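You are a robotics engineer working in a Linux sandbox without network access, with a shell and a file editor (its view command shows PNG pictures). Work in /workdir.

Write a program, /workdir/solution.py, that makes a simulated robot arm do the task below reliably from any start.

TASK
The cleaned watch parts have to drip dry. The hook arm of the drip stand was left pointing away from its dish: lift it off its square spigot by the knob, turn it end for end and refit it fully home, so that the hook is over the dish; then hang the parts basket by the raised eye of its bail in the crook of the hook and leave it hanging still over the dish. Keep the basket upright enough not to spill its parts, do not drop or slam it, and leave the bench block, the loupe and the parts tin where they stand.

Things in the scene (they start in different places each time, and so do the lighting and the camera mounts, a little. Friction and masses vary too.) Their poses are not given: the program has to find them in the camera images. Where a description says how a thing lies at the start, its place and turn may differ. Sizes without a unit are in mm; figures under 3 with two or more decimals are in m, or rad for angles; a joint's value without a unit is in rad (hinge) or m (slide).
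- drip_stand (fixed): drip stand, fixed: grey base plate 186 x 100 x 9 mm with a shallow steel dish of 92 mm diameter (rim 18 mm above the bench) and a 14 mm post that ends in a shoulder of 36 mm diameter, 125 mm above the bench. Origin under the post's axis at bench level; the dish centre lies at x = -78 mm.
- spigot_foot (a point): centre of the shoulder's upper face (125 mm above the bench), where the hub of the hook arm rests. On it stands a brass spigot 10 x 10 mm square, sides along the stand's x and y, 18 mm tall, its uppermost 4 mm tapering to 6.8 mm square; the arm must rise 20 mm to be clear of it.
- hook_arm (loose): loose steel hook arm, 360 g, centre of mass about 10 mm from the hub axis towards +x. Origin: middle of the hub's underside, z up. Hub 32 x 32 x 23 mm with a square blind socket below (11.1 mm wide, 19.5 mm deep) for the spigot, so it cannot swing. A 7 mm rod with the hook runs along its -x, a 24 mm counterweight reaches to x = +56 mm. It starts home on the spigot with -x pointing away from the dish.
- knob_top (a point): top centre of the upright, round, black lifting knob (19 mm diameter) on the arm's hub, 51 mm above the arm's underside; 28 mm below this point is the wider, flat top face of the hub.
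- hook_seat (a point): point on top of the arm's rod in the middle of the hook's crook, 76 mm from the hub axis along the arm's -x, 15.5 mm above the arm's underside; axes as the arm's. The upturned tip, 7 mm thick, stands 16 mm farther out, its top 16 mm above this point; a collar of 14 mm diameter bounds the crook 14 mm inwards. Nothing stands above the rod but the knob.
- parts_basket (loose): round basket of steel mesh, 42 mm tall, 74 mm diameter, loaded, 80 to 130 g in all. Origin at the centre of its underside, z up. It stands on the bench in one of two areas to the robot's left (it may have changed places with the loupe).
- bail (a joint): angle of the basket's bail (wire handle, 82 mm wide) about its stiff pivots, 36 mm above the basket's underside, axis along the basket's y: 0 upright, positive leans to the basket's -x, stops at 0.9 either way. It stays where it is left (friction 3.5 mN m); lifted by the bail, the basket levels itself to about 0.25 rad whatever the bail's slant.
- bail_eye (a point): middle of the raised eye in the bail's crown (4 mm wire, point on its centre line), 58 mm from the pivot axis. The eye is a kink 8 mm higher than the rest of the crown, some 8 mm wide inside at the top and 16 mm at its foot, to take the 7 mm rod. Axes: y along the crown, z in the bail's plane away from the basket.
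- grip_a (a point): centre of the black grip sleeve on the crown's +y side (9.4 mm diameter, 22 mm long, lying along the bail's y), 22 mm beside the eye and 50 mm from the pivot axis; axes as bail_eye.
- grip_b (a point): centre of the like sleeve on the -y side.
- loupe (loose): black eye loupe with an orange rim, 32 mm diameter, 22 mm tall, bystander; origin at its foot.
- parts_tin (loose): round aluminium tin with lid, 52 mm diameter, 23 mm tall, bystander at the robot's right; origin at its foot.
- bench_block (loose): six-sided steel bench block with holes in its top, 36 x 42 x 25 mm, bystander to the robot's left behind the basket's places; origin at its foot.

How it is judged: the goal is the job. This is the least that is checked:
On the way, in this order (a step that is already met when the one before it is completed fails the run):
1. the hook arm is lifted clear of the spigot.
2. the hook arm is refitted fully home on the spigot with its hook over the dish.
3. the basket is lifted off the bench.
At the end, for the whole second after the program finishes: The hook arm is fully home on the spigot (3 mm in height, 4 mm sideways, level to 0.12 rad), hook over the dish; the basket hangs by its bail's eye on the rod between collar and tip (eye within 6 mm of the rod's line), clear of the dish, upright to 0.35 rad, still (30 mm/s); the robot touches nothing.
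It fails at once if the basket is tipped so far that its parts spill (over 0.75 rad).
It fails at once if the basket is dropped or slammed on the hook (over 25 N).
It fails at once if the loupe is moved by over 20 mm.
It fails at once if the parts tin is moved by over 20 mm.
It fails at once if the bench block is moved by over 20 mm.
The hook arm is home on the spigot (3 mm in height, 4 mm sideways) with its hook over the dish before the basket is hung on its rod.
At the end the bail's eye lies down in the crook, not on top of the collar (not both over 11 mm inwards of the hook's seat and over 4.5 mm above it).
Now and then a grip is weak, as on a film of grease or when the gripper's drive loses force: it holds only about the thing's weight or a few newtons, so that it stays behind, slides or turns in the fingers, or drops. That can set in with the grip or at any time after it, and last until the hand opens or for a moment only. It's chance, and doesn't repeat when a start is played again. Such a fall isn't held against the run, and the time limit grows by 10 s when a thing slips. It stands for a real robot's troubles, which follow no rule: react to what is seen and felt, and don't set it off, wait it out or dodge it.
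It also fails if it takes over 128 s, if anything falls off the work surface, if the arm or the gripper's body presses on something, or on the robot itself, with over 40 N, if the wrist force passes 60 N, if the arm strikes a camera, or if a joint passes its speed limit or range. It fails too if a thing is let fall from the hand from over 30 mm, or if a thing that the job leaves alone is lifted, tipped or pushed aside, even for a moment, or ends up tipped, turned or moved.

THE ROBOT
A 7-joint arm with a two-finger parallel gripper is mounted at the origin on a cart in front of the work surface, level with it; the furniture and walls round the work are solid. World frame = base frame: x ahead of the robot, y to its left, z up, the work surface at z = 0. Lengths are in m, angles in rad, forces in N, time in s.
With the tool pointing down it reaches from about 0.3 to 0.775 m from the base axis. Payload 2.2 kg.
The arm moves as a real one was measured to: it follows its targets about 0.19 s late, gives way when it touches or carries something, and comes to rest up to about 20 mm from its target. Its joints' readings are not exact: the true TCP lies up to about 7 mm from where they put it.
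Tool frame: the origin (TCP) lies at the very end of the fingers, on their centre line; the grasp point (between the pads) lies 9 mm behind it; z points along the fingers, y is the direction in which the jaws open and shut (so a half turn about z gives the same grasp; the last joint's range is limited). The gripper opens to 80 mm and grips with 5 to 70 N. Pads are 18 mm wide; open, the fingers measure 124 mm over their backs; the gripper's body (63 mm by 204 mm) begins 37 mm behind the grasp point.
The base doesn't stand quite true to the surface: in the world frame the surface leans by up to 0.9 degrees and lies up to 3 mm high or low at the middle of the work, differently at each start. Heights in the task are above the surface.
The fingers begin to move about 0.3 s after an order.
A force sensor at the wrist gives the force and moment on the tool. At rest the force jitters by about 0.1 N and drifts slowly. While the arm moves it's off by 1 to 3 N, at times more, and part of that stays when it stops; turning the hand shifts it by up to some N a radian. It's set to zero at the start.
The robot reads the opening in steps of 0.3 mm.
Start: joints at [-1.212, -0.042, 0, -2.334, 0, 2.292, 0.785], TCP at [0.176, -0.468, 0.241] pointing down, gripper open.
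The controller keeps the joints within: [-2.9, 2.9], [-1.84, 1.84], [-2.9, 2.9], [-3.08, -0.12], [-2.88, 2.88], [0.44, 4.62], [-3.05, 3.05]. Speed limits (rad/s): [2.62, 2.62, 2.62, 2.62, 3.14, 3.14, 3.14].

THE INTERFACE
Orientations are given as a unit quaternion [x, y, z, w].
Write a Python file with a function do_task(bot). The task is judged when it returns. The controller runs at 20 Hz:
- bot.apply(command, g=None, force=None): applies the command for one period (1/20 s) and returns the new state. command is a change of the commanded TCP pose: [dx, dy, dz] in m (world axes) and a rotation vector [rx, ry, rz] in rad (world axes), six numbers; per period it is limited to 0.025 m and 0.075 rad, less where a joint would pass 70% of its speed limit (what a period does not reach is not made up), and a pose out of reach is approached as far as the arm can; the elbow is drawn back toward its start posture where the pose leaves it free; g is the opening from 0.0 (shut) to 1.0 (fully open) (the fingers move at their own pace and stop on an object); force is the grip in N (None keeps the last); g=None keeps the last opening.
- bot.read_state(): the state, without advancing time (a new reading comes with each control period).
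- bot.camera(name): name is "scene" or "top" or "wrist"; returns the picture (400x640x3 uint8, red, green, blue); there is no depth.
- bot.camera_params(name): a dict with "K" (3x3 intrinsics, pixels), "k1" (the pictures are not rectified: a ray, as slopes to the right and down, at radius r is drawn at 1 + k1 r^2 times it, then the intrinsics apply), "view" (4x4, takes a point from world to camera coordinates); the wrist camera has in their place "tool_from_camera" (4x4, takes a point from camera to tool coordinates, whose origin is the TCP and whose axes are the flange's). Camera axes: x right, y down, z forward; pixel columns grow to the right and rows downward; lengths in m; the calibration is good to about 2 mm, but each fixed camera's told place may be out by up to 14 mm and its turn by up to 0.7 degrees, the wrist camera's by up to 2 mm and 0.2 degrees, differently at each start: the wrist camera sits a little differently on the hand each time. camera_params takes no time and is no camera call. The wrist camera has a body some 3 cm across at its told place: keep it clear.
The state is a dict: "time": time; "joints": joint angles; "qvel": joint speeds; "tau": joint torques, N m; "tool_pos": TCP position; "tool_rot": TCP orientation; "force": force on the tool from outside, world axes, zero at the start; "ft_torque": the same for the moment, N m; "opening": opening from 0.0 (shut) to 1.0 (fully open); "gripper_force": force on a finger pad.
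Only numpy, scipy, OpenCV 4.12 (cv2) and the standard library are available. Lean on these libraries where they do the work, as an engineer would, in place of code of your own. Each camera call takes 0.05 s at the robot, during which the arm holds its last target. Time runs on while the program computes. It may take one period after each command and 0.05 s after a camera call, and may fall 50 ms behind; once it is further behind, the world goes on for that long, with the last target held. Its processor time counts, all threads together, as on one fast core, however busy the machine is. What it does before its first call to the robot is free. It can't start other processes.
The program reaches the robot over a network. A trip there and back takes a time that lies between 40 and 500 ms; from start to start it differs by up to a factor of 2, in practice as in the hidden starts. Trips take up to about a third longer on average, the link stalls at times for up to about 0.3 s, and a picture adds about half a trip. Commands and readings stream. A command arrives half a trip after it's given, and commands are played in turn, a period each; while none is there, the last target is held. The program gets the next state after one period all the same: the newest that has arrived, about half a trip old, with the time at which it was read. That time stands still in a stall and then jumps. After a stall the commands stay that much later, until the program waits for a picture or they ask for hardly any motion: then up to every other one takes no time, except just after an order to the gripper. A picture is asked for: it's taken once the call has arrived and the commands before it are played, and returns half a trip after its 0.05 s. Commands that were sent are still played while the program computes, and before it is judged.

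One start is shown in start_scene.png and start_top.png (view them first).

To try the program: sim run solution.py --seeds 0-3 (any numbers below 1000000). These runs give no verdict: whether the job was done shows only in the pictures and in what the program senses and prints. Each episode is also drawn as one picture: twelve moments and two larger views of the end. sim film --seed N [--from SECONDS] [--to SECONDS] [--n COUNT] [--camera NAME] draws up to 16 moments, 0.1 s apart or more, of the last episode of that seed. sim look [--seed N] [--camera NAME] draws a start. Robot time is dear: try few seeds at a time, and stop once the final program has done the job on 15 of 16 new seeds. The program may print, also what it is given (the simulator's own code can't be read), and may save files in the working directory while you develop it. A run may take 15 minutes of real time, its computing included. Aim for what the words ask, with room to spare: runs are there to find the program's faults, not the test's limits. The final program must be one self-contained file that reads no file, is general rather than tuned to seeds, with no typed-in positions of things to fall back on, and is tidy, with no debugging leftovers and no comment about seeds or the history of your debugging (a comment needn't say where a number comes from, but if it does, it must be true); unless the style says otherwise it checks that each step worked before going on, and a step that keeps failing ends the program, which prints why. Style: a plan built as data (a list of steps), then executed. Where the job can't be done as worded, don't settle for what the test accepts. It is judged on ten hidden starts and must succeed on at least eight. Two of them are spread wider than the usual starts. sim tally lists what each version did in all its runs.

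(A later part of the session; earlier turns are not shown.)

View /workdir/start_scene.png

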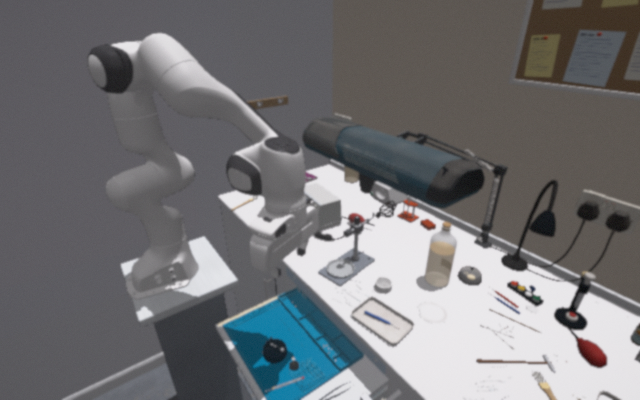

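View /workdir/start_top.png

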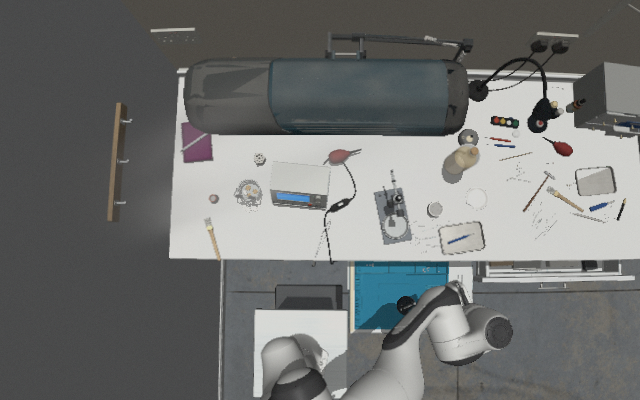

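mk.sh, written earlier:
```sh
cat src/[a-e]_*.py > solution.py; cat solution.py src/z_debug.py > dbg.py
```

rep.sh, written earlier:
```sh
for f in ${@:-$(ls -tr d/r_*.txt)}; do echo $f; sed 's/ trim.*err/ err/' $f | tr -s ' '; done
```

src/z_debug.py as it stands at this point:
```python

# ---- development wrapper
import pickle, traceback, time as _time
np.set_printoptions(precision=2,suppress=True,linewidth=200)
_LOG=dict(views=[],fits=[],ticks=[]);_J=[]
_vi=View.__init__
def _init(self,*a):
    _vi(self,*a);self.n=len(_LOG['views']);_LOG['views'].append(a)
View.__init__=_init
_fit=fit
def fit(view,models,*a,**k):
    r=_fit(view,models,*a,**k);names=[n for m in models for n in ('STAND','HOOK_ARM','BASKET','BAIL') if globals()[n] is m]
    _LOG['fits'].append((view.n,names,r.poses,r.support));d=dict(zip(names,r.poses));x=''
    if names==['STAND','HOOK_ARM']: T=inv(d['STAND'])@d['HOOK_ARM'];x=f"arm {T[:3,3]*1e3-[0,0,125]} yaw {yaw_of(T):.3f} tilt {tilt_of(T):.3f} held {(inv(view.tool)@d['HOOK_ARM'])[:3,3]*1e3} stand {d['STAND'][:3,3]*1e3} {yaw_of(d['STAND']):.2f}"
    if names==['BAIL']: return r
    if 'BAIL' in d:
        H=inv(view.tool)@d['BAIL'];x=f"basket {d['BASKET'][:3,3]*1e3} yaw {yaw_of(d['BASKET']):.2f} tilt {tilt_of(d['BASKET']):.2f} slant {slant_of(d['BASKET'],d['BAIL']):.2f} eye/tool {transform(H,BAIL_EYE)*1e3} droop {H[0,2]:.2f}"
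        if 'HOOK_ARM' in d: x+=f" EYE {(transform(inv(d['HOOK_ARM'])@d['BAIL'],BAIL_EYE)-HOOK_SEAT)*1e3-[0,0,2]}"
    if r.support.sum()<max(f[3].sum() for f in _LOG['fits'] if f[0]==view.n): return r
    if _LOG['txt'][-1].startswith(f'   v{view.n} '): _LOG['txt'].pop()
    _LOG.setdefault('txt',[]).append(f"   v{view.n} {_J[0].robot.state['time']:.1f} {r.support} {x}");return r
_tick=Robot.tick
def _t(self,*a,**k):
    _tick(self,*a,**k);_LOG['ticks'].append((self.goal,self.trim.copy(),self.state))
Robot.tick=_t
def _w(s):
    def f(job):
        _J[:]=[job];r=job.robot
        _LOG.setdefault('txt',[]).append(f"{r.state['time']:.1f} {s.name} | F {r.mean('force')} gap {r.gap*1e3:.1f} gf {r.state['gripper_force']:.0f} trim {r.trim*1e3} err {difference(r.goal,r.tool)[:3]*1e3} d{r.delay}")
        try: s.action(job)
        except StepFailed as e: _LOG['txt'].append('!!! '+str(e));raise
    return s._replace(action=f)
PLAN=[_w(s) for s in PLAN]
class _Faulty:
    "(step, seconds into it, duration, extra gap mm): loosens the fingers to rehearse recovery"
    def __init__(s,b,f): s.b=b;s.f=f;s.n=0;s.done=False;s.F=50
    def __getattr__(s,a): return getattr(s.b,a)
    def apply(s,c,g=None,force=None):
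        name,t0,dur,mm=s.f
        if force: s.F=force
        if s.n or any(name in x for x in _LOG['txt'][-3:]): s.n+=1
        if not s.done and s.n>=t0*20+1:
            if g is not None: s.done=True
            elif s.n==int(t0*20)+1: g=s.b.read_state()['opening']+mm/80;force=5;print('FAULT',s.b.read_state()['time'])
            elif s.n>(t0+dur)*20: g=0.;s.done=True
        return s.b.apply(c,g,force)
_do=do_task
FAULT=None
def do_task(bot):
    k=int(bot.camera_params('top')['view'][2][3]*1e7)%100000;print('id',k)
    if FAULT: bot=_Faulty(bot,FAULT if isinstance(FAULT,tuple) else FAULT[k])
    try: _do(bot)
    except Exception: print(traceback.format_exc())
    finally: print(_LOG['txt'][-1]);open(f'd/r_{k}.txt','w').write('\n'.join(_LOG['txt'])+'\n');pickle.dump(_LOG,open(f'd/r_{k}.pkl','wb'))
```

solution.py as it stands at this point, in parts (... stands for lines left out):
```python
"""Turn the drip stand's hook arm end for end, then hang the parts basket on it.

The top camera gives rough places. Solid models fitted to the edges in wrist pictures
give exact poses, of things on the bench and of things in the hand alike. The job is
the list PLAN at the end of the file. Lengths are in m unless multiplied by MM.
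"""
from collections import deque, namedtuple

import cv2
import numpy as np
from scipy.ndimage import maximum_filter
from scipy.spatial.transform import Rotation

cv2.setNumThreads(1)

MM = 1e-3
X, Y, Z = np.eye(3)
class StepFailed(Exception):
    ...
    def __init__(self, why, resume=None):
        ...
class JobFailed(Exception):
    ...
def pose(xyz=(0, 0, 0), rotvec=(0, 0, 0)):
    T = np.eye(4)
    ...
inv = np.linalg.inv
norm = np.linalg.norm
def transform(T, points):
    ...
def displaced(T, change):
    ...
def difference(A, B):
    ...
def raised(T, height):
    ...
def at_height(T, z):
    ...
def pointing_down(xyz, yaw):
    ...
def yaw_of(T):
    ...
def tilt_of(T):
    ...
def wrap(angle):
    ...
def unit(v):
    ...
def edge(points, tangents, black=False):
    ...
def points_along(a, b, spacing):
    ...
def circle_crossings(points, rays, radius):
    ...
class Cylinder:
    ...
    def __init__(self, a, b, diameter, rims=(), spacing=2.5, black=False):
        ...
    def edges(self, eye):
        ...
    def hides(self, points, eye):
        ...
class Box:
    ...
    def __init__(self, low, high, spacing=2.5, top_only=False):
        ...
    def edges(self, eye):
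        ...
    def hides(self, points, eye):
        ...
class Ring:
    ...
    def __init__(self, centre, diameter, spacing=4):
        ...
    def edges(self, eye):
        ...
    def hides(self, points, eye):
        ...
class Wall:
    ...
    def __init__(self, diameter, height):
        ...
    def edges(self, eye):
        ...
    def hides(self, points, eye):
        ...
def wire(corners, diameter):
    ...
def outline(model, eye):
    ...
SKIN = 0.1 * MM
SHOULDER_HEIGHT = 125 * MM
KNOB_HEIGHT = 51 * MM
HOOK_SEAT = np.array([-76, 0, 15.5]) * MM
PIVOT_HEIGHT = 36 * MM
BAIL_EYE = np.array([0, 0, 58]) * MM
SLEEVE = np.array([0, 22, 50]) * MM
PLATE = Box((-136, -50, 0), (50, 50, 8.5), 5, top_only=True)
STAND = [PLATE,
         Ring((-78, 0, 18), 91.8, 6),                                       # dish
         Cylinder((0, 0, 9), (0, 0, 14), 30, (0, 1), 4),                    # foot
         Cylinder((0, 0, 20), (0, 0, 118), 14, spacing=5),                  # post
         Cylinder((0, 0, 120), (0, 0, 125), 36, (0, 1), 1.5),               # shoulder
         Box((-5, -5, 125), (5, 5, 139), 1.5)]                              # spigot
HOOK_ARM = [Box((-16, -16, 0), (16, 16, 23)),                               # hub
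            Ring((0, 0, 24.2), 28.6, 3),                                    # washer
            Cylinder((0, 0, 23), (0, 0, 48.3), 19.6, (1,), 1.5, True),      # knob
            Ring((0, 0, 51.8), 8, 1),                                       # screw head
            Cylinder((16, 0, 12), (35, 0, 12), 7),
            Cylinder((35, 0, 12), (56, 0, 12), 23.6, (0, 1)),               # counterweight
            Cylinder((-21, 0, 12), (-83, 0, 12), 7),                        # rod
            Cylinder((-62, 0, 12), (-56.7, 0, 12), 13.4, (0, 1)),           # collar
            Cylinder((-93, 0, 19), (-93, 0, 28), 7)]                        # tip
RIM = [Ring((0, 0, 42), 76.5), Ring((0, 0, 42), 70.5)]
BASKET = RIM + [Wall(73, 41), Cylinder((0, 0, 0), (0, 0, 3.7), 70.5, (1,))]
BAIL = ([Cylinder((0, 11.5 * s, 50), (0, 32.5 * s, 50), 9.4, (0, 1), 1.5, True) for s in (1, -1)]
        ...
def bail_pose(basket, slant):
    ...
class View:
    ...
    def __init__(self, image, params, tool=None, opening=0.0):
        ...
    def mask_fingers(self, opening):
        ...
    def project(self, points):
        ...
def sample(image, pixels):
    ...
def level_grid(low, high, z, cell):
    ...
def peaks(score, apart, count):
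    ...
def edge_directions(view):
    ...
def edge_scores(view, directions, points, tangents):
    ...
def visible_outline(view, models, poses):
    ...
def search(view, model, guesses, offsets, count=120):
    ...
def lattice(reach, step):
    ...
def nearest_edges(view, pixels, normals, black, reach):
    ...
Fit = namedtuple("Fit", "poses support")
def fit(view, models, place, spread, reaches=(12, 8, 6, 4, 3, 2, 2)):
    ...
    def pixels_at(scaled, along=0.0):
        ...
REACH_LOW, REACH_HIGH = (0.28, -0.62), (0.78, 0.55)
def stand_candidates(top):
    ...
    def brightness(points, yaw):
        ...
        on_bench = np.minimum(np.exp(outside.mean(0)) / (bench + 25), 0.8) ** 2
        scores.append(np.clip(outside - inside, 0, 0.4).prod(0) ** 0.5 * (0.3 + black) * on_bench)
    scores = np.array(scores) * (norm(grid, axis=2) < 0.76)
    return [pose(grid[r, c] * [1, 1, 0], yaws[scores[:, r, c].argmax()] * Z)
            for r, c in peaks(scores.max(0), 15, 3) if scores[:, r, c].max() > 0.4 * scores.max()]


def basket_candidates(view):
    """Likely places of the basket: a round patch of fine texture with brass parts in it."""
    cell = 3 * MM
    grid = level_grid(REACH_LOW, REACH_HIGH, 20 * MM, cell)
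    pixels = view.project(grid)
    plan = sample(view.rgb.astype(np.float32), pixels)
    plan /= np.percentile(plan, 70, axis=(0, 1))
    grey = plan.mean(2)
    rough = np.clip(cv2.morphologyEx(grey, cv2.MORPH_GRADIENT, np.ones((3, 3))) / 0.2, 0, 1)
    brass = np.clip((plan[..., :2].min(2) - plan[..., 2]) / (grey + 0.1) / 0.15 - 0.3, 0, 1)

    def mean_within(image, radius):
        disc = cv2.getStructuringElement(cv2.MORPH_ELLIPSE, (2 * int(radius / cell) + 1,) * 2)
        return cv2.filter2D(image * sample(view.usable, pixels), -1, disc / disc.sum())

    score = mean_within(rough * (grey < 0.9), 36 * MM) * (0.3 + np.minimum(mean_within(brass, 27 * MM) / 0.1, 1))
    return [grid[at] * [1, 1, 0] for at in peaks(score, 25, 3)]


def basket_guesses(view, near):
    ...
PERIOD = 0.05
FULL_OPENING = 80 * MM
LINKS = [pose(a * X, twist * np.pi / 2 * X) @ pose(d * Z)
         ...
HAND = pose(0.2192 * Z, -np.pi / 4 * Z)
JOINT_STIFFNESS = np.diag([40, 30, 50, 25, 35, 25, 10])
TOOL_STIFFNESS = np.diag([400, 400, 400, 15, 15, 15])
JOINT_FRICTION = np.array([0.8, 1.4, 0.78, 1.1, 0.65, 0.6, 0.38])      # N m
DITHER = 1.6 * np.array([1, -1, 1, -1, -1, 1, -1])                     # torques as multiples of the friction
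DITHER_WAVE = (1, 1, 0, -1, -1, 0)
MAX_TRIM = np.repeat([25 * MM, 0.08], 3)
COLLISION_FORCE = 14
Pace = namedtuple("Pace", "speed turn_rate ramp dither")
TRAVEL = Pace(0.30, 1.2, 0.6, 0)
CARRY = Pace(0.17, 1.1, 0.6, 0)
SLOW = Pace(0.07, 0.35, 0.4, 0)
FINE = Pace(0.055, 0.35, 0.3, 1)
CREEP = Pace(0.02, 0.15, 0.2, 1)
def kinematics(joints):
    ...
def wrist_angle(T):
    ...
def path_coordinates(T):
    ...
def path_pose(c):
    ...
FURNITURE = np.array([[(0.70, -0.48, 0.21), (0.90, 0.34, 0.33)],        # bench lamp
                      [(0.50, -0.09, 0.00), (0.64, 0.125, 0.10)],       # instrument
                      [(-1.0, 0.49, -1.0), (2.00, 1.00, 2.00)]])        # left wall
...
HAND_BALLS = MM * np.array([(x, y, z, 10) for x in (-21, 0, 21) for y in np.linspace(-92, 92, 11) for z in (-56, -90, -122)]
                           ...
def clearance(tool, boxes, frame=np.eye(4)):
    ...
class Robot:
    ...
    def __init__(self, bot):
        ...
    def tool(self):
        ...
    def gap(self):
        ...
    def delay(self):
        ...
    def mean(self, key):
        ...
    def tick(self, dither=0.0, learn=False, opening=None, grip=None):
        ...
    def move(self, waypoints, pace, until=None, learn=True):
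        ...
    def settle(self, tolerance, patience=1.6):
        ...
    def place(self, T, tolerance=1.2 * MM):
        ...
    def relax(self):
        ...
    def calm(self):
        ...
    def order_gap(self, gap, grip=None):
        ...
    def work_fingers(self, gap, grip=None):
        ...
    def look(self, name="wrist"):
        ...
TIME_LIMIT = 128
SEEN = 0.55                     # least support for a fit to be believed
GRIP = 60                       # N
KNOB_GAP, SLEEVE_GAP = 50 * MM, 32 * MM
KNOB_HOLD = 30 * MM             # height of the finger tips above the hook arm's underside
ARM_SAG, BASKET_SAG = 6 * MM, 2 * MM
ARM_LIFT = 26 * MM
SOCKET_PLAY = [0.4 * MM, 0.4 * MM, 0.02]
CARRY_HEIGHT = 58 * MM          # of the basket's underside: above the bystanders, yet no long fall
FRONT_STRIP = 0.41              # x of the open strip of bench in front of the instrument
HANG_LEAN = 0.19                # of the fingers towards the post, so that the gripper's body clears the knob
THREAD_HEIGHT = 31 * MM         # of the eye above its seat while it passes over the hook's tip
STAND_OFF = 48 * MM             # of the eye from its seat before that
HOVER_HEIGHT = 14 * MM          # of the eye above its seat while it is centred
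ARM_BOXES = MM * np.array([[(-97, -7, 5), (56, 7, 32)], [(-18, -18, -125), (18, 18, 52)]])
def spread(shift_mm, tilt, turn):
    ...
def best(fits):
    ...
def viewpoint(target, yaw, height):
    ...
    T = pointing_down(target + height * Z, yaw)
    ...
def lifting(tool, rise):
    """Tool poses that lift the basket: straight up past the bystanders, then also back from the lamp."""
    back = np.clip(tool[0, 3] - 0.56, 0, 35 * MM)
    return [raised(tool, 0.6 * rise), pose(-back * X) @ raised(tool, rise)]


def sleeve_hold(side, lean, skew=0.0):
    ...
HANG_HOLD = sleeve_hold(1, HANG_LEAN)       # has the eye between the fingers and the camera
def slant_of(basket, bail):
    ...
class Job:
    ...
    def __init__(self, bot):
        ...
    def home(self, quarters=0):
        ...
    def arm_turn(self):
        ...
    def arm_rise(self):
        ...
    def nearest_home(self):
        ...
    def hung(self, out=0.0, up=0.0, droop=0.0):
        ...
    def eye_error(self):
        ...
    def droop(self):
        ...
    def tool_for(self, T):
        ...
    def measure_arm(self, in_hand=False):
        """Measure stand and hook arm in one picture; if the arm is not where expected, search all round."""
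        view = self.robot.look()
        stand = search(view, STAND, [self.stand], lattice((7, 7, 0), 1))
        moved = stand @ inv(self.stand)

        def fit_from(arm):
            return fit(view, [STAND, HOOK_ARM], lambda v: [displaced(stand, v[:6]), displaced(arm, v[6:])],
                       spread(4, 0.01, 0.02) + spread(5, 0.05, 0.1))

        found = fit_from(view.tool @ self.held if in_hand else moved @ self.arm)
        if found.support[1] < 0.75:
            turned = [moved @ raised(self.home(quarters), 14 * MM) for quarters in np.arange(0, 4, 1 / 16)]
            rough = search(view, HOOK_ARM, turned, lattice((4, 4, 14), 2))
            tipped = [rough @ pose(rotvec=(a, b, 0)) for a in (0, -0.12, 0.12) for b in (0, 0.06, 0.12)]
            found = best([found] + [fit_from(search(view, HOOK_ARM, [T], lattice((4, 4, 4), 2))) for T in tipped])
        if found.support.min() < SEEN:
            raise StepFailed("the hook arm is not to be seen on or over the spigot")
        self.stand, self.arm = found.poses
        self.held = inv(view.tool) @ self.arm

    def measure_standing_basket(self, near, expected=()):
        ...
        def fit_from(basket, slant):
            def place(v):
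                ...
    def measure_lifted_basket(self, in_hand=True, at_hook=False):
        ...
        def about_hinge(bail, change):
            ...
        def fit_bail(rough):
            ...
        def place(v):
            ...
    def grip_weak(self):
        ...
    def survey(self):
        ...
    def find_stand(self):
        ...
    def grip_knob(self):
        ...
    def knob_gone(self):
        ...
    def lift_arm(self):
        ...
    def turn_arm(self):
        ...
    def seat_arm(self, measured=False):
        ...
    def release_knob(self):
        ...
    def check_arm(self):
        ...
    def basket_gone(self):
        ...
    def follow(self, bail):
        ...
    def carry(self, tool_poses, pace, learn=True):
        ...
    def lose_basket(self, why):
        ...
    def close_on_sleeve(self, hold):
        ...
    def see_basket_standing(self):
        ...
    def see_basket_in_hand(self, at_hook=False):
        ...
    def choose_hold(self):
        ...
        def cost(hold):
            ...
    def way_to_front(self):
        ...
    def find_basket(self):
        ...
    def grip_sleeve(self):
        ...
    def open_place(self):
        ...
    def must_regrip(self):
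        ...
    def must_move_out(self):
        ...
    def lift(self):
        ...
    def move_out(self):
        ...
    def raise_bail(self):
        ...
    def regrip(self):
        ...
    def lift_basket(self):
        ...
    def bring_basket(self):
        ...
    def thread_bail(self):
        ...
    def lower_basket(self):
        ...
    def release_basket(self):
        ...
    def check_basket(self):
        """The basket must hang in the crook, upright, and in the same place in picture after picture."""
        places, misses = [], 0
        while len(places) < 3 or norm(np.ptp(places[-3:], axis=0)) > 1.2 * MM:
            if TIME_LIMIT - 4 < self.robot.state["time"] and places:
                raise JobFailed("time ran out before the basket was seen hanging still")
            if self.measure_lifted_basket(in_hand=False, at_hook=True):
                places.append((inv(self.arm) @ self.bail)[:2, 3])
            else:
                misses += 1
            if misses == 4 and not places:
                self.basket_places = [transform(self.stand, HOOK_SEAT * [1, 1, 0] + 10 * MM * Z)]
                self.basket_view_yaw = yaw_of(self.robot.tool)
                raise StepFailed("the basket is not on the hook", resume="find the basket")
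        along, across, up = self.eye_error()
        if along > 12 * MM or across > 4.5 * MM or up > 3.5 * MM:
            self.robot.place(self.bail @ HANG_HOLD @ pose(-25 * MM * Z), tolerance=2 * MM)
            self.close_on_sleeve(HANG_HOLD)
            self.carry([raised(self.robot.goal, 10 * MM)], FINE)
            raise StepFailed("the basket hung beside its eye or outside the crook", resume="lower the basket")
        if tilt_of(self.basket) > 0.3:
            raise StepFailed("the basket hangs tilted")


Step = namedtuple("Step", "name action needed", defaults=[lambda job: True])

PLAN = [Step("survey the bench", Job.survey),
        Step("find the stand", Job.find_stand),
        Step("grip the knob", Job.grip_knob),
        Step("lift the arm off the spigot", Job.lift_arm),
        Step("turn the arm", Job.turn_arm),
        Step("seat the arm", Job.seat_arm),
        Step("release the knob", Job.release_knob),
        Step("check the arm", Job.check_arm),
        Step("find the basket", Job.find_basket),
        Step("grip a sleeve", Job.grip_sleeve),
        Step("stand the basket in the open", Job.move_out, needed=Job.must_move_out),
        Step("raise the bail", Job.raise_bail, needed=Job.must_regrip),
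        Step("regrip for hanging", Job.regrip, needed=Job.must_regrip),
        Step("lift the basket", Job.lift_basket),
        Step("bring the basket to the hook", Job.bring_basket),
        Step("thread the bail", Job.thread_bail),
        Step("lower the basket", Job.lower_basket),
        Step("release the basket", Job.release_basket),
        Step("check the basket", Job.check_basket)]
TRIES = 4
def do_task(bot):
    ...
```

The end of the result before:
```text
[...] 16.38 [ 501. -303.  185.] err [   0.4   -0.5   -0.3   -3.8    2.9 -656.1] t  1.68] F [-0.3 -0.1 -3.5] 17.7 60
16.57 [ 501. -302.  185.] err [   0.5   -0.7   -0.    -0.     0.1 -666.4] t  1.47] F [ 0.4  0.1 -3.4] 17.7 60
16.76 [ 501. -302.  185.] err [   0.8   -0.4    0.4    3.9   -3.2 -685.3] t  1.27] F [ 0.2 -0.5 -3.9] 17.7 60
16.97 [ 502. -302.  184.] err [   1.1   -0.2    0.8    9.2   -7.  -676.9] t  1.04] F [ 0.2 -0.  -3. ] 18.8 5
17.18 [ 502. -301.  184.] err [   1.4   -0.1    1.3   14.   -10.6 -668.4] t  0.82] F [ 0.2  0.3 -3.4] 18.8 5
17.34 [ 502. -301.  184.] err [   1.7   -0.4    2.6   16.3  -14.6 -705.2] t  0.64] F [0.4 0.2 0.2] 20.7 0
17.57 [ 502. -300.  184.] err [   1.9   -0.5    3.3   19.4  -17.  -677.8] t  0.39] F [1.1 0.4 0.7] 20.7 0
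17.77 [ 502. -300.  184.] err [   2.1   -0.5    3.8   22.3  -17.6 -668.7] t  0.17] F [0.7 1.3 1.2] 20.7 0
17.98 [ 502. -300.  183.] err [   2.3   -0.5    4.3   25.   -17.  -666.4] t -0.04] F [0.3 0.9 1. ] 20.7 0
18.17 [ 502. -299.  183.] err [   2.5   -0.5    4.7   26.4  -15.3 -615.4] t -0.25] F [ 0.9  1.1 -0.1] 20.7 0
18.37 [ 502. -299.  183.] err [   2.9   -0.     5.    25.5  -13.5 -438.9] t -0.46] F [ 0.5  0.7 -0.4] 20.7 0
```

```bash
cd /workdir; cat > e1.py <<'E'
from ed import *
B('''        if found.support[1] < 0.75:
            turned =''','''        if found.support.min() < SEEN:
            raise StepFailed("the hook arm is not to''','''        if found.support[1] < 0.75:
            found = best(chain([found], map(fit_from, slipped_arm_guesses(view, moved @ self.home()))))
''')
R('''def basket_candidates(view):''','''def slipped_arm_guesses(view, home):
    """Rough poses of a hook arm that has slipped: at any turn on the spigot, or tipped over on its top."""
    def all_round(rise, pitch, reach):
        turned = [home @ pose(rise * Z, turn * Z) @ pose(rotvec=pitch * Y) for turn in np.arange(64) * np.pi / 32]
        return search(view, HOOK_ARM, turned, lattice(reach, 2))

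    level = all_round(14 * MM, 0, (4, 4, 14))
    for roll in (0, -0.12, 0.12):
        for pitch in (0, 0.06, 0.12):
            yield search(view, HOOK_ARM, [level @ pose(rotvec=(roll, pitch, 0))], lattice((4, 4, 4), 2))
    for pitch in (0.2, 0.3, 0.4, 0.5):
        yield all_round(18 * MM, pitch, (8, 8, 2))


def basket_candidates(view):''')
R('from collections import deque, namedtuple\n','from collections import deque, namedtuple\nfrom itertools import chain\n')
R("g=0.;s.done=True","g=0.;force=60;s.done=True")
E
cat ed.py; python3 e1.py; sh mk.sh; grep -n -A8 'found.support\[1\] < 0.75' solution.py; cat > t3.py <<'E'
exec(open('dev.py').read())
L=log(48130);I=[]
for n in (5,8):
    v=View(*L['views'][n]);st=max((f for f in L['fits'] if f[0]==n),key=lambda f:f[3].sum())[2][0]
    t=time.time();R=[]
    for a in slipped_arm_guesses(v,st@pose(SHOULDER_HEIGHT*Z)):
        r=fit(v,[STAND,HOOK_ARM],lambda x:[displaced(st,x[:6]),displaced(a,x[6:])],spread(4,.01,.02)+spread(5,.05,.1));R.append(r)
        T=inv(st)@r.poses[1];print(r.support,T[:3,3]*1e3,yaw_of(T),tilt_of(T))
    print(time.time()-t);I.append(draw(v,[STAND,HOOK_ARM],best(R).poses,full=True))
sheet(I)
E
python3 t3.py
```

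```text
import glob
def R(a,b):
    n=0
    for f in glob.glob('src/*.py'):
        s=open(f).read()
        if a in s: n+=s.count(a);open(f,'w').write(s.replace(a,b))
    assert n,a
def B(a,b,new):
    for f in glob.glob('src/*.py'):
        s=open(f).read()
        if a in s: i=s.index(a);j=s.index(b,i);open(f,'w').write(s[:i]+new+s[j:]);return
    assert 0,a
803:        if found.support[1] < 0.75:
804-            found = best(chain([found], map(fit_from, slipped_arm_guesses(view, moved @ self.home()))))
805-        if found.support.min() < SEEN:
806-            raise StepFailed("the hook arm is not to be seen on or over the spigot")
807-        self.stand, self.arm = found.poses
808-        self.held = inv(view.tool) @ self.arm
809-
810-    def measure_standing_basket(self, near, expected=()):
811-        """Measure the basket near a place. Its two sides are alike: -y is taken to face the camera."""
[0.96 0.3 ] [  1.87  -1.8  136.14] 1.567687452963583 0.03855654869730404
[0.96 0.26] [  2.39  -1.75 140.  ] 1.565181882522625 0.05595538661297581
[0.96 0.3 ] [  1.19  -7.31 130.65] 1.5627659596848258 0.10561110460233039
[0.96 0.3 ] [  3.75  -0.59 139.41] 1.572958229627807 0.09120311684281775
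[0.96 0.31] [  2.31  -4.6  133.63] 1.5617921504793253 0.11562996930030732
[0.96 0.27] [  2.4   -7.15 135.57] 1.5497982747739378 0.17451774573842166
[0.97 0.32] [  0.03  -3.46 133.4 ] 1.5710071970247097 0.1345232996256077
[0.95 0.31] [  0.86  -8.63 132.09] 1.5741135591442252 0.1502291633513499
[0.96 0.3 ] [  1.21  -9.29 131.4 ] 1.5892365471661107 0.18432158880883312
[0.95 0.3 ] [ -3.38  -6.19 141.98] 1.1636107884354245 0.21577964757257123
[0.95 0.34] [ -3.67  -6.31 143.6 ] 1.1232417807039685 0.27028390631266946
[0.92 0.23] [ -4.91   5.54 140.73] 0.28017019191030373 0.4100705669546893
[0.94 0.24] [  0.74  -8.57 141.04] 2.090829832740687 0.49551012447536413
2.79953670501709
[0.94 0.22] [ -3.51  -1.12 139.99] -0.694372573220657 0.02792533883748606
[0.93 0.22] [ -4.84  -0.26 139.4 ] -0.6871865043144301 0.05243151784205201
[0.93 0.15] [ -8.42   0.28 138.67] -0.6778458879213746 0.10330239406666866
[0.94 0.23] [ -4.71  -2.54 139.16] -0.6803864184583063 0.11827149742926142
[0.92 0.2 ] [ -5.53  -1.9  142.75] -0.6544686153993879 0.1339506273720104
[0.93 0.21] [ -6.    -1.65 138.51] -0.6991666183939962 0.1893312328942649
[0.94 0.24] [ -3.53   2.45 142.74] -0.6826680129993868 0.0730482998194466
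[0.93 0.2 ] [ -7.23  -1.97 138.06] -0.6836969135046616 0.0788362809357897
[0.92 0.16] [ -8.2  -0.6 141. ] -0.6950408968564351 0.1957674247403429
[0.97 0.31] [ -4.09  -3.78 142.3 ] 1.121074263728635 0.163278268652531
[0.95 0.31] [  0.95  11.1  145.85] 1.5763831869691596 0.26652326431588824
[0.92 0.25] [ -5.72   5.96 142.25] 0.306305181567946 0.39998495759351516
[0.95 0.23] [  7.7   -1.4  142.32] 1.7230727687320835 0.4491214313211047
2.9106991291046143
```

View /workdir/m.png

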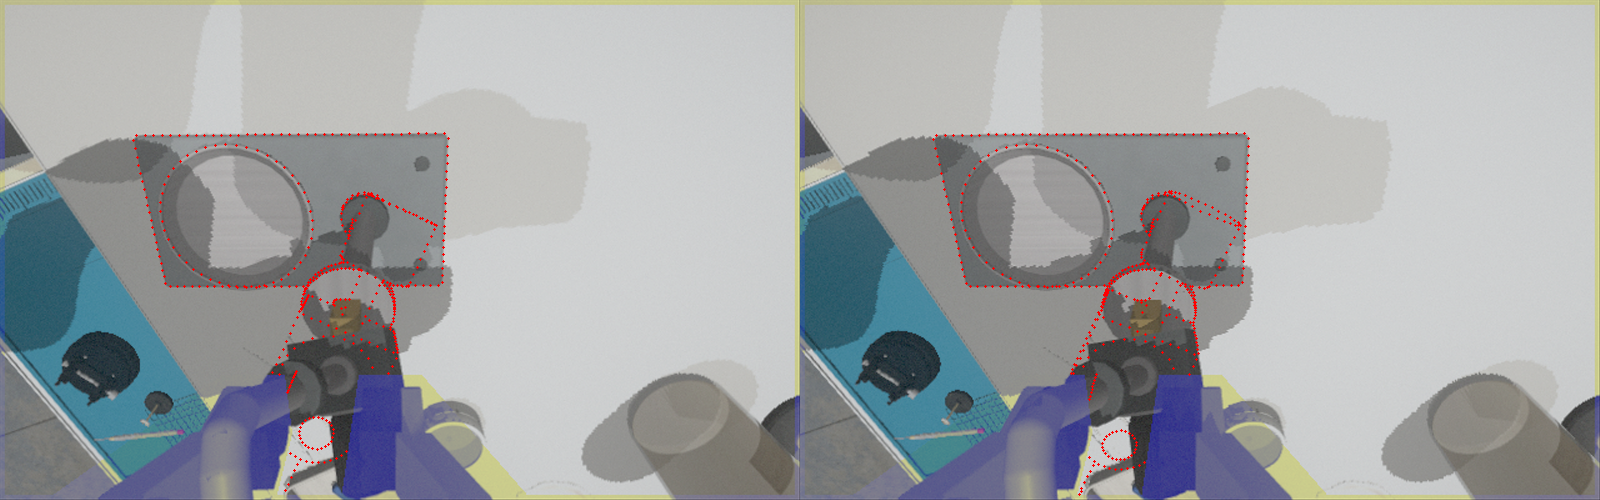

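```bash
cd /workdir; python3 -c "
from ed import *
R('(0.2, 0.3, 0.4, 0.5)','(0.2, 0.3)')"; sh mk.sh; rm -f d/r_*; cp dbg.py flt.py; cat >> flt.py <<E
FAULT={48130:('turn the arm',0.8,20,1.3),38999:('turn the arm',1.0,0.6,2),34173:('bring the basket',1.2,0.8,8),55106:('lower',0.3,0.8,8),55007:('lift the basket',2.2,20,1.35)}
E
sim run flt.py --seeds 100,101,102,103,105 | cut -c1-200; for k in 48130 38999; do sh rep.sh d/r_$k.txt | sed -n '/turn the arm/,/find the b/p' | cut -c1-150;echo; done;  for k in 34173 55106 55007; do sh rep.sh d/r_$k.txt | sed -n '/bring the b/,$p' | cut -c1-175;echo; done
```

```text
seed 100: ran (29.43 s, 7.67 s of it while the program computed)
  peaks (forces smoothed over 0.04 s; joint_speed as a share of its limit): {'wrist_N': 6.13, 'joint_speed': 0.4}
  printed:
    id 48130
    FAULT 13.675
    19.0 s, seat the arm: the hook arm is not to be seen on or over the spigot
    21.4 s, seat the arm: the hook arm is not to be seen on or over the spigot
    23.9 s, seat the arm: the hook arm is not to be seen on or over the spigot
    26.3 s, seat the arm: the hook arm is not to be seen on or over the spigot
    Giving up: 'seat the arm' failed 4 times.
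    !!! the hook arm is not to be seen on or over the spigot
seed 101: ran (28.67 s, 7.56 s of it while the program computed)
  peaks (forces smoothed over 0.04 s; joint_speed as a share of its limit): {'wrist_N': 5.01, 'joint_speed': 0.35}
  printed:
    id 38999
    FAULT 15.5
    18.9 s, seat the arm: the hook arm is not to be seen on or over the spigot
    21.1 s, seat the arm: the hook arm is not to be seen on or over the spigot
    23.3 s, seat the arm: the hook arm is not to be seen on or over the spigot
    25.4 s, seat the arm: the hook arm is not to be seen on or over the spigot
    Giving up: 'seat the arm' failed 4 times.
    !!! the hook arm is not to be seen on or over the spigot
seed 102: ran (97.07 s, 5.58 s of it while the program computed)
  peaks (forces smoothed over 0.04 s; joint_speed as a share of its limit): {'wrist_N': 18.01, 'joint_speed': 0.58}
  printed:
    id 34173
    FAULT 52.6583
    55.4 s, bring the basket to the hook: the basket slipped out of the fingers
    58.2 s, find the basket: the basket was not found standing on the bench
    62.5 s, find the basket: the basket was not found standing on the bench
    76.0 s, grip a sleeve: the fingers did not close on the sleeve
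    79.8 s, find the basket: the basket was not found standing on the bench
    91.7 s, grip a sleeve: the fingers did not close on the sleeve
    95.5 s, find the basket: the basket was not found standing on the bench
    Giving up: 'find the basket' failed 4 times.
    !!! the basket was not found standing on the bench
seed 103: ran (90.81 s, 6.03 s of it while the program computed)
  peaks (forces smoothed over 0.04 s; joint_speed as a share of its limit): {'wrist_N': 5.01, 'joint_speed': 0.34}
  printed:
    id 55106
    FAULT 69.1833
    72.2 s, lower the basket: the basket slipped out of the fingers
    Done: the hook arm is turned and the basket hangs over the dish.
       v29 89.1 [0.69 0.92 0.86 0.94] basket [ 484.97 -333.5    48.58] yaw 0.22 tilt 0.13 slant -0.15 eye/tool [21.1  -4.27 27.75] droop -0.02 EYE [ 2.25 -0.07 -0.39]
seed 105: ran (71.78 s, 4.36 s of it while the program computed)
  peaks (forces smoothed over 0.04 s; joint_speed as a share of its limit): {'wrist_N': 5.05, 'joint_speed': 0.34}
  printed:
    id 55007
    FAULT 63.0
    67.0 s, thread the bail: the basket is not seen in the fingers
    67.9 s, thread the bail: the basket is not seen in the fingers
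    69.0 s, thread the bail: the basket is not seen in the fingers
    69.9 s, thread the bail: the basket is not seen in the fingers
    Giving up: 'thread the bail' failed 4 times.
    !!! the basket is not seen in the fingers
seed 100 drawn, picture: /workdir/pics/film_45_100.png
seed 101 drawn, picture: /workdir/pics/film_45_101.png
seed 102 drawn, picture: /workdir/pics/film_45_102.png
seed 103 drawn, picture: /workdir/pics/film_45_103.png
seed 105 drawn, picture: /workdir/pics/film_45_105.png
5 run
12.8 turn the arm | F [-0.6 0.21 -3.27] gap 17.7 gf 60 err [-0.1 -0.54 1.59] d9
18.1 seat the arm | F [0.3 1.6 0.41] gap 19.1 gf 0 err [-0.16 0.01 -2.83] d9
 v4 19.0 [0.97 0.27] arm [ 1.09 -9.21 3.71] yaw 1.592 tilt 0.196 held [-16.96 1.66 51.31] stand [ 499.73 -308.67 2.37] -0.38
!!! the hook arm is not to be seen on or over the spigot
19.0 seat the arm | F [0.24 1.26 0.05] gap 19.1 gf 0 err [ 1.01 0.98 -1.56] d9
 v5 21.4 [0.97 0.28] arm [ 1.04 -3.6 10.51] yaw 1.558 tilt 0.059 held [-9.88 1.5 44.19] stand [ 500.69 -306.54 2.61] -0.37
!!! the hook arm is not to be seen on or over the spigot
21.4 seat the arm | F [0.35 1.15 0.04] gap 19.1 gf 0 err [ 0.65 0.37 -1.54] d9
 v6 23.9 [0.97 0.29] arm [ 1.1 3. 17.68] yaw 1.474 tilt 0.133 held [-3.23 1.68 36.89] stand [ 500.72 -306.51 2.64] -0.37
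!!! the hook arm is not to be seen on or over the spigot
23.9 seat the arm | F [0.3 0.99 0.02] gap 19.1 gf 0 err [ 0.68 0.41 -1.51] d9
 v7 26.3 [0.97 0.26] arm [-4.79 -2.24 16.18] yaw 1.105 tilt 0.156 held [-8.42 -4.25 38.33] stand [ 500.75 -306.58 2.73] -0.37
!!! the hook arm is not to be seen on or over the spigot

14.4 turn the arm | F [ 0.17 -0.03 -3.48] gap 17.7 gf 60 err [ 0.6 -0.14 0.88] d8
18.1 seat the arm | F [-0.54 -2.03 -0.14] gap 0.6 gf 0 err [-0.07 -0.16 -3.57] d8
 v5 18.9 [0.94 0.32] arm [ 0.91 -3.04 17.84] yaw -2.547 tilt 0.284 held [-3.37 5.31 41.64] stand [ 528.35 -369.07 3.37] 0.02
!!! the hook arm is not to be seen on or over the spigot
18.9 seat the arm | F [-0.49 -1.53 0.02] gap 0.6 gf 0 err [ 0.08 1.76 -1.39] d8
 v6 21.1 [0.94 0.28] arm [ 6.68 6.51 32.43] yaw 1.652 tilt 0.082 held [ 8.49 0.95 26.35] stand [ 529.77 -367.12 3.81] 0.03
!!! the hook arm is not to be seen on or over the spigot
21.1 seat the arm | F [-0.52 -1.65 0.04] gap 0.6 gf 0 err [-0.24 1.28 -1.33] d8
 v7 23.3 [0.95 0.3 ] arm [-0.02 -3.57 18.14] yaw -2.556 tilt 0.270 held [-2.77 4.58 40.99] stand [ 529.64 -367.06 3.62] 0.02
!!! the hook arm is not to be seen on or over the spigot
23.3 seat the arm | F [-0.53 -1.8 0.13] gap 0.6 gf 0 err [-0.17 1.36 -1.27] d8
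 v8 25.4 [0.93 0.27] arm [-5.13 0.22 -5.01] yaw -1.351 tilt 0.043 held [-3.3 -1.22 64.1 ] stand [ 529.69 -367.1 3.73] 0.02
!!! the hook arm is not to be seen on or over the spigot

51.4 bring the basket to the hook | F [-0.09 -0.26 -0.73] gap 8.0 gf 60 err [-5.3 1.11 1.81] d8
!!! the basket slipped out of the fingers
55.4 find the basket | F [-0.32 0.21 -0.06] gap 31.5 gf 0 err [ 4.71 -3.92 -1.31] d8
 v11 57.3 [0.38 0.29] basket [ 436.6 -296.7 6.71] yaw 1.66 tilt 0.01 slant -0.58 eye/tool [ 52.98 -44.64 106.88] droop 0.53
!!! the basket was not found standing on the bench
58.2 find the basket | F [-0.01 -0.01 0.47] gap 32.0 gf 0 err [-2.19 -0.68 2.43] d8
 v13 61.5 [0.39 0.23] basket [ 748.54 -524.64 -7.1 ] yaw 1.31 tilt 0.01 slant -0.78 eye/tool [ 57.41 -104.85 140.79] droop 0.71
!!! the basket was not found standing on the bench
62.5 find the basket | F [-2.56 -2.89 2.08] gap 32.0 gf 0 err [133.49 -88.23 11.93] d8
 v15 66.1 [0.89 0.97] basket [ 368.33 -152.36 -1.68] yaw 2.54 tilt 0.02 slant -0.17 eye/tool [ 77.44 -113.53 100.78] droop 0.10
66.1 grip a sleeve | F [-1.99 2.31 -0.49] gap 32.0 gf 0 err [109.67 -78.85 13.3 ] d8
 v16 70.6 [0.85 0.94] basket [ 368.41 -152.2 -2.2 ] yaw -0.62 tilt 0.01 slant 0.16 eye/tool [ 19.48 -113.27 15.08] droop 0.02
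!!! the fingers did not close on the sleeve
76.0 find the basket | F [-0.33 0.26 -0.07] gap 31.2 gf 0 err [ 97.38 -39.22 -16.85] d8
 v17 78.9 [0.47 0.4 ] basket [ 318.97 -146.25 0.03] yaw 1.72 tilt 0.01 slant 0.86 eye/tool [ -60.89 -104.12 133.02] droop -0.49
!!! the basket was not found standing on the bench
79.8 find the basket | F [-0.27 -0.47 0.53] gap 32.0 gf 0 err [ 70.4 -30.95 -10.82] d8
 v19 81.9 [0.86 0.97] basket [ 365.2 -149.41 -3.68] yaw 2.54 tilt 0.02 slant -0.18 eye/tool [ -4.93 -75.95 119.24] droop 0.02
81.9 grip a sleeve | F [ 0.08 -0.22 -0.15] gap 32.0 gf 0 err [ 69.72 -31.75 -9.29] d8
 v20 86.2 [0.75 0.9 ] basket [ 367.82 -152.83 0.21] yaw 2.54 tilt 0.01 slant -0.18 eye/tool [ 8.98 -82.25 17.94] droop -0.01
!!! the fingers did not close on the sleeve
91.7 find the basket | F [-0.31 0.21 -0.13] gap 31.2 gf 0 err [ 91.9 -18.86 -15.49] d8
 v21 94.5 [0.39 0.22] basket [ 292.23 -148.57 1.01] yaw 1.77 tilt 0.00 slant 0.67 eye/tool [-73.6 -83.27 127.1 ] droop -0.35
!!! the basket was not found standing on the bench

61.8 bring the basket to the hook | F [-0.09 1.06 -1.16] gap 8.0 gf 60 err [-5.02 1.67 1.84] d10
65.1 thread the bail | F [-0.02 0.32 -1.33] gap 8.0 gf 60 err [ 5.38 -5.68 -1.01] d10
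 v13 66.6 [0.84 0.94 0.85 0.89] basket [ 440.45 -341.1 77.31] yaw 0.24 tilt 0.02 slant -0.01 eye/tool [ 22.48 0.13 -16.6 ] droop 0.00 EYE [-45.65 -0.72 28.71]
68.9 lower the basket | F [ 0.13 -0.49 -0.92] gap 8.0 gf 60 err [ 1.97 -1.05 -6.74] d10
 v14 70.5 [0.47 0.69 0.64 0.79] basket [ 492.92 -316.52 51.04] yaw 0.22 tilt 0.35 slant 0.30 eye/tool [23.79 4.77 -2.99] droop 0.16 EYE [ 1.28 0.41 -0.5 ]
!!! the basket slipped out of the fingers
72.2 release the basket | F [ 0.01 -0. -0.1 ] gap 0.6 gf 0 err [-0.45 0.91 1.22] d11
74.9 check the basket | F [ 0.72 -0.06 -0.51] gap 32.0 gf 0 err [-3.81 3.14 3.4 ] d11
 v15 76.0 [0.67 0.94 0.86 0.94] basket [ 493.78 -335. 48.59] yaw 0.23 tilt 0.10 slant 0.05 eye/tool [20.09 -4.64 27.8 ] droop -0.07 EYE [ 2.22 -0.02 -0.44]
 v16 77.4 [0.81 0.9 0.87 0.95] basket [ 485.74 -331.16 48.63] yaw 0.22 tilt 0.07 slant -0.07 eye/tool [21.24 -4.3 27.47] droop 0.01 EYE [ 2.04 -0.41 0.14]
 v17 78.2 [0.84 0.92 0.84 0.94] basket [ 490.6 -338.5 48.51] yaw 0.22 tilt 0.08 slant -0.03 eye/tool [20.94 -4.33 27.82] droop -0.09 EYE [ 2.09 -0.09 -0.17]
 v18 79.2 [0.83 0.9 0.87 0.96] basket [ 485.81 -330.94 48.54] yaw 0.22 tilt 0.06 slant -0.07 eye/tool [21.19 -4.34 27.56] droop 0.01 EYE [ 2.2 -0.24 -0.15]
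 v19 80.6 [0.84 0.88 0.84 0.94] basket [ 487.04 -331.8 48.58] yaw 0.22 tilt 0.05 slant -0.07 eye/tool [21.25 -4.29 27.49] droop -0.00 EYE [ 2.02 -0.42 0.15]
 v20 81.5 [0.8 0.88 0.84 0.94] basket [ 486.8 -332.99 48.5 ] yaw 0.22 tilt 0.05 slant -0.06 eye/tool [21.19 -4.31 27.57] droop -0.02 EYE [ 2.23 -0.22 -0.13]
 v21 82.4 [0.89 0.92 0.88 0.94] basket [ 490.03 -334.03 48.2 ] yaw 0.22 tilt 0.03 slant -0.01 eye/tool [21.02 -4.38 27.89] droop -0.04 EYE [ 2.39 0.03 -0.52]
 v22 83.3 [0.84 0.89 0.85 0.95] basket [ 486.3 -332.03 48.52] yaw 0.22 tilt 0.06 slant -0.06 eye/tool [21.18 -4.31 27.56] droop -0.00 EYE [ 2.06 -0.33 0.07]
 v23 84.1 [0.9 0.93 0.83 0.95] basket [ 490.56 -334.65 48.26] yaw 0.22 tilt 0.04 slant -0.01 eye/tool [21. -4.34 27.86] droop -0.04 EYE [ 2.17 -0.14 -0.24]
 v24 85.0 [0.8 0.89 0.87 0.95] basket [ 486.53 -332.66 48.52] yaw 0.22 tilt 0.06 slant -0.06 eye/tool [21.2 -4.32 27.56] droop -0.01 EYE [ 2.32 -0.16 -0.24]
 v25 85.8 [0.88 0.92 0.85 0.95] basket [ 490.19 -334.31 48.19] yaw 0.22 tilt 0.03 slant -0.01 eye/tool [20.97 -4.37 27.91] droop -0.04 EYE [ 2.3 0.02 -0.45]
 v26 86.6 [0.81 0.88 0.87 0.95] basket [ 486.63 -332.48 48.45] yaw 0.22 tilt 0.05 slant -0.06 eye/tool [21.19 -4.33 27.63] droop -0.01 EYE [ 2.3 -0.16 -0.29]
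 v27 87.5 [0.87 0.94 0.85 0.93] basket [ 489.59 -333.78 48.19] yaw 0.22 tilt 0.03 slant -0.01 eye/tool [21.03 -4.39 27.89] droop -0.03 EYE [ 2.2 -0.15 -0.24]
 v28 88.3 [0.72 0.89 0.86 0.94] basket [ 484.64 -333.46 48.62] yaw 0.22 tilt 0.13 slant -0.16 eye/tool [21.11 -4.27 27.73] droop -0.02 EYE [ 2.26 -0.1 -0.37]
 v29 89.1 [0.69 0.92 0.86 0.94] basket [ 484.97 -333.5 48.58] yaw 0.22 tilt 0.13 slant -0.15 eye/tool [21.1 -4.27 27.75] droop -0.02 EYE [ 2.25 -0.07 -0.39]

62.4 bring the basket to the hook | F [-0.88 -0.59 -0.87] gap 8.0 gf 60 err [-4.93 1.5 1.42] d8
65.8 thread the bail | F [ 0.4 -0.29 -0.54] gap 9.4 gf 0 err [ 3.16 -2.01 -2.06] d8
 v15 67.0 [0.1 0.14 0.89 0.91] basket [ 442.66 -337.26 86.87] yaw -0.09 tilt 0.43 slant 0.35 eye/tool [ 24.55 1.63 -11.98] droop 0.20 EYE [-44.1 -2.36 26.51]
!!! the basket is not seen in the fingers
67.0 thread the bail | F [ 0.3 -0.07 -0.25] gap 9.4 gf 0 err [-1.56 -1.45 -0.31] d8
 v16 67.9 [0.14 0.2 0.87 0.89] basket [ 439.31 -351.4 95.33] yaw -0.00 tilt 0.37 slant 0.38 eye/tool [ 17.23 0.24 -22.42] droop -0.02 EYE [-43.89 5.37 37.07]
!!! the basket is not seen in the fingers
67.9 thread the bail | F [ 0.33 -0.23 -0.18] gap 9.4 gf 0 err [-1. -0.72 -0.29] d8
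 v17 69.0 [0.12 0.19 0.91 0.9 ] basket [ 440.32 -349.81 92.63] yaw -0.01 tilt 0.34 slant 0.32 eye/tool [ 16.4 -0.15 -20.11] droop -0.02 EYE [-43.09 6.28 34.83]
!!! the basket is not seen in the fingers
69.0 thread the bail | F [ 0.4 -0.39 -0.09] gap 9.4 gf 0 err [-1.01 -0.75 -0.26] d8
 v18 69.9 [0.16 0.19 0.9 0.89] basket [ 440.32 -349.5 92.86] yaw -0.02 tilt 0.31 slant 0.28 eye/tool [ 16.59 -0.05 -20.64] droop -0.01 EYE [-43.26 6.13 35.31]
!!! the basket is not seen in the fingers
```

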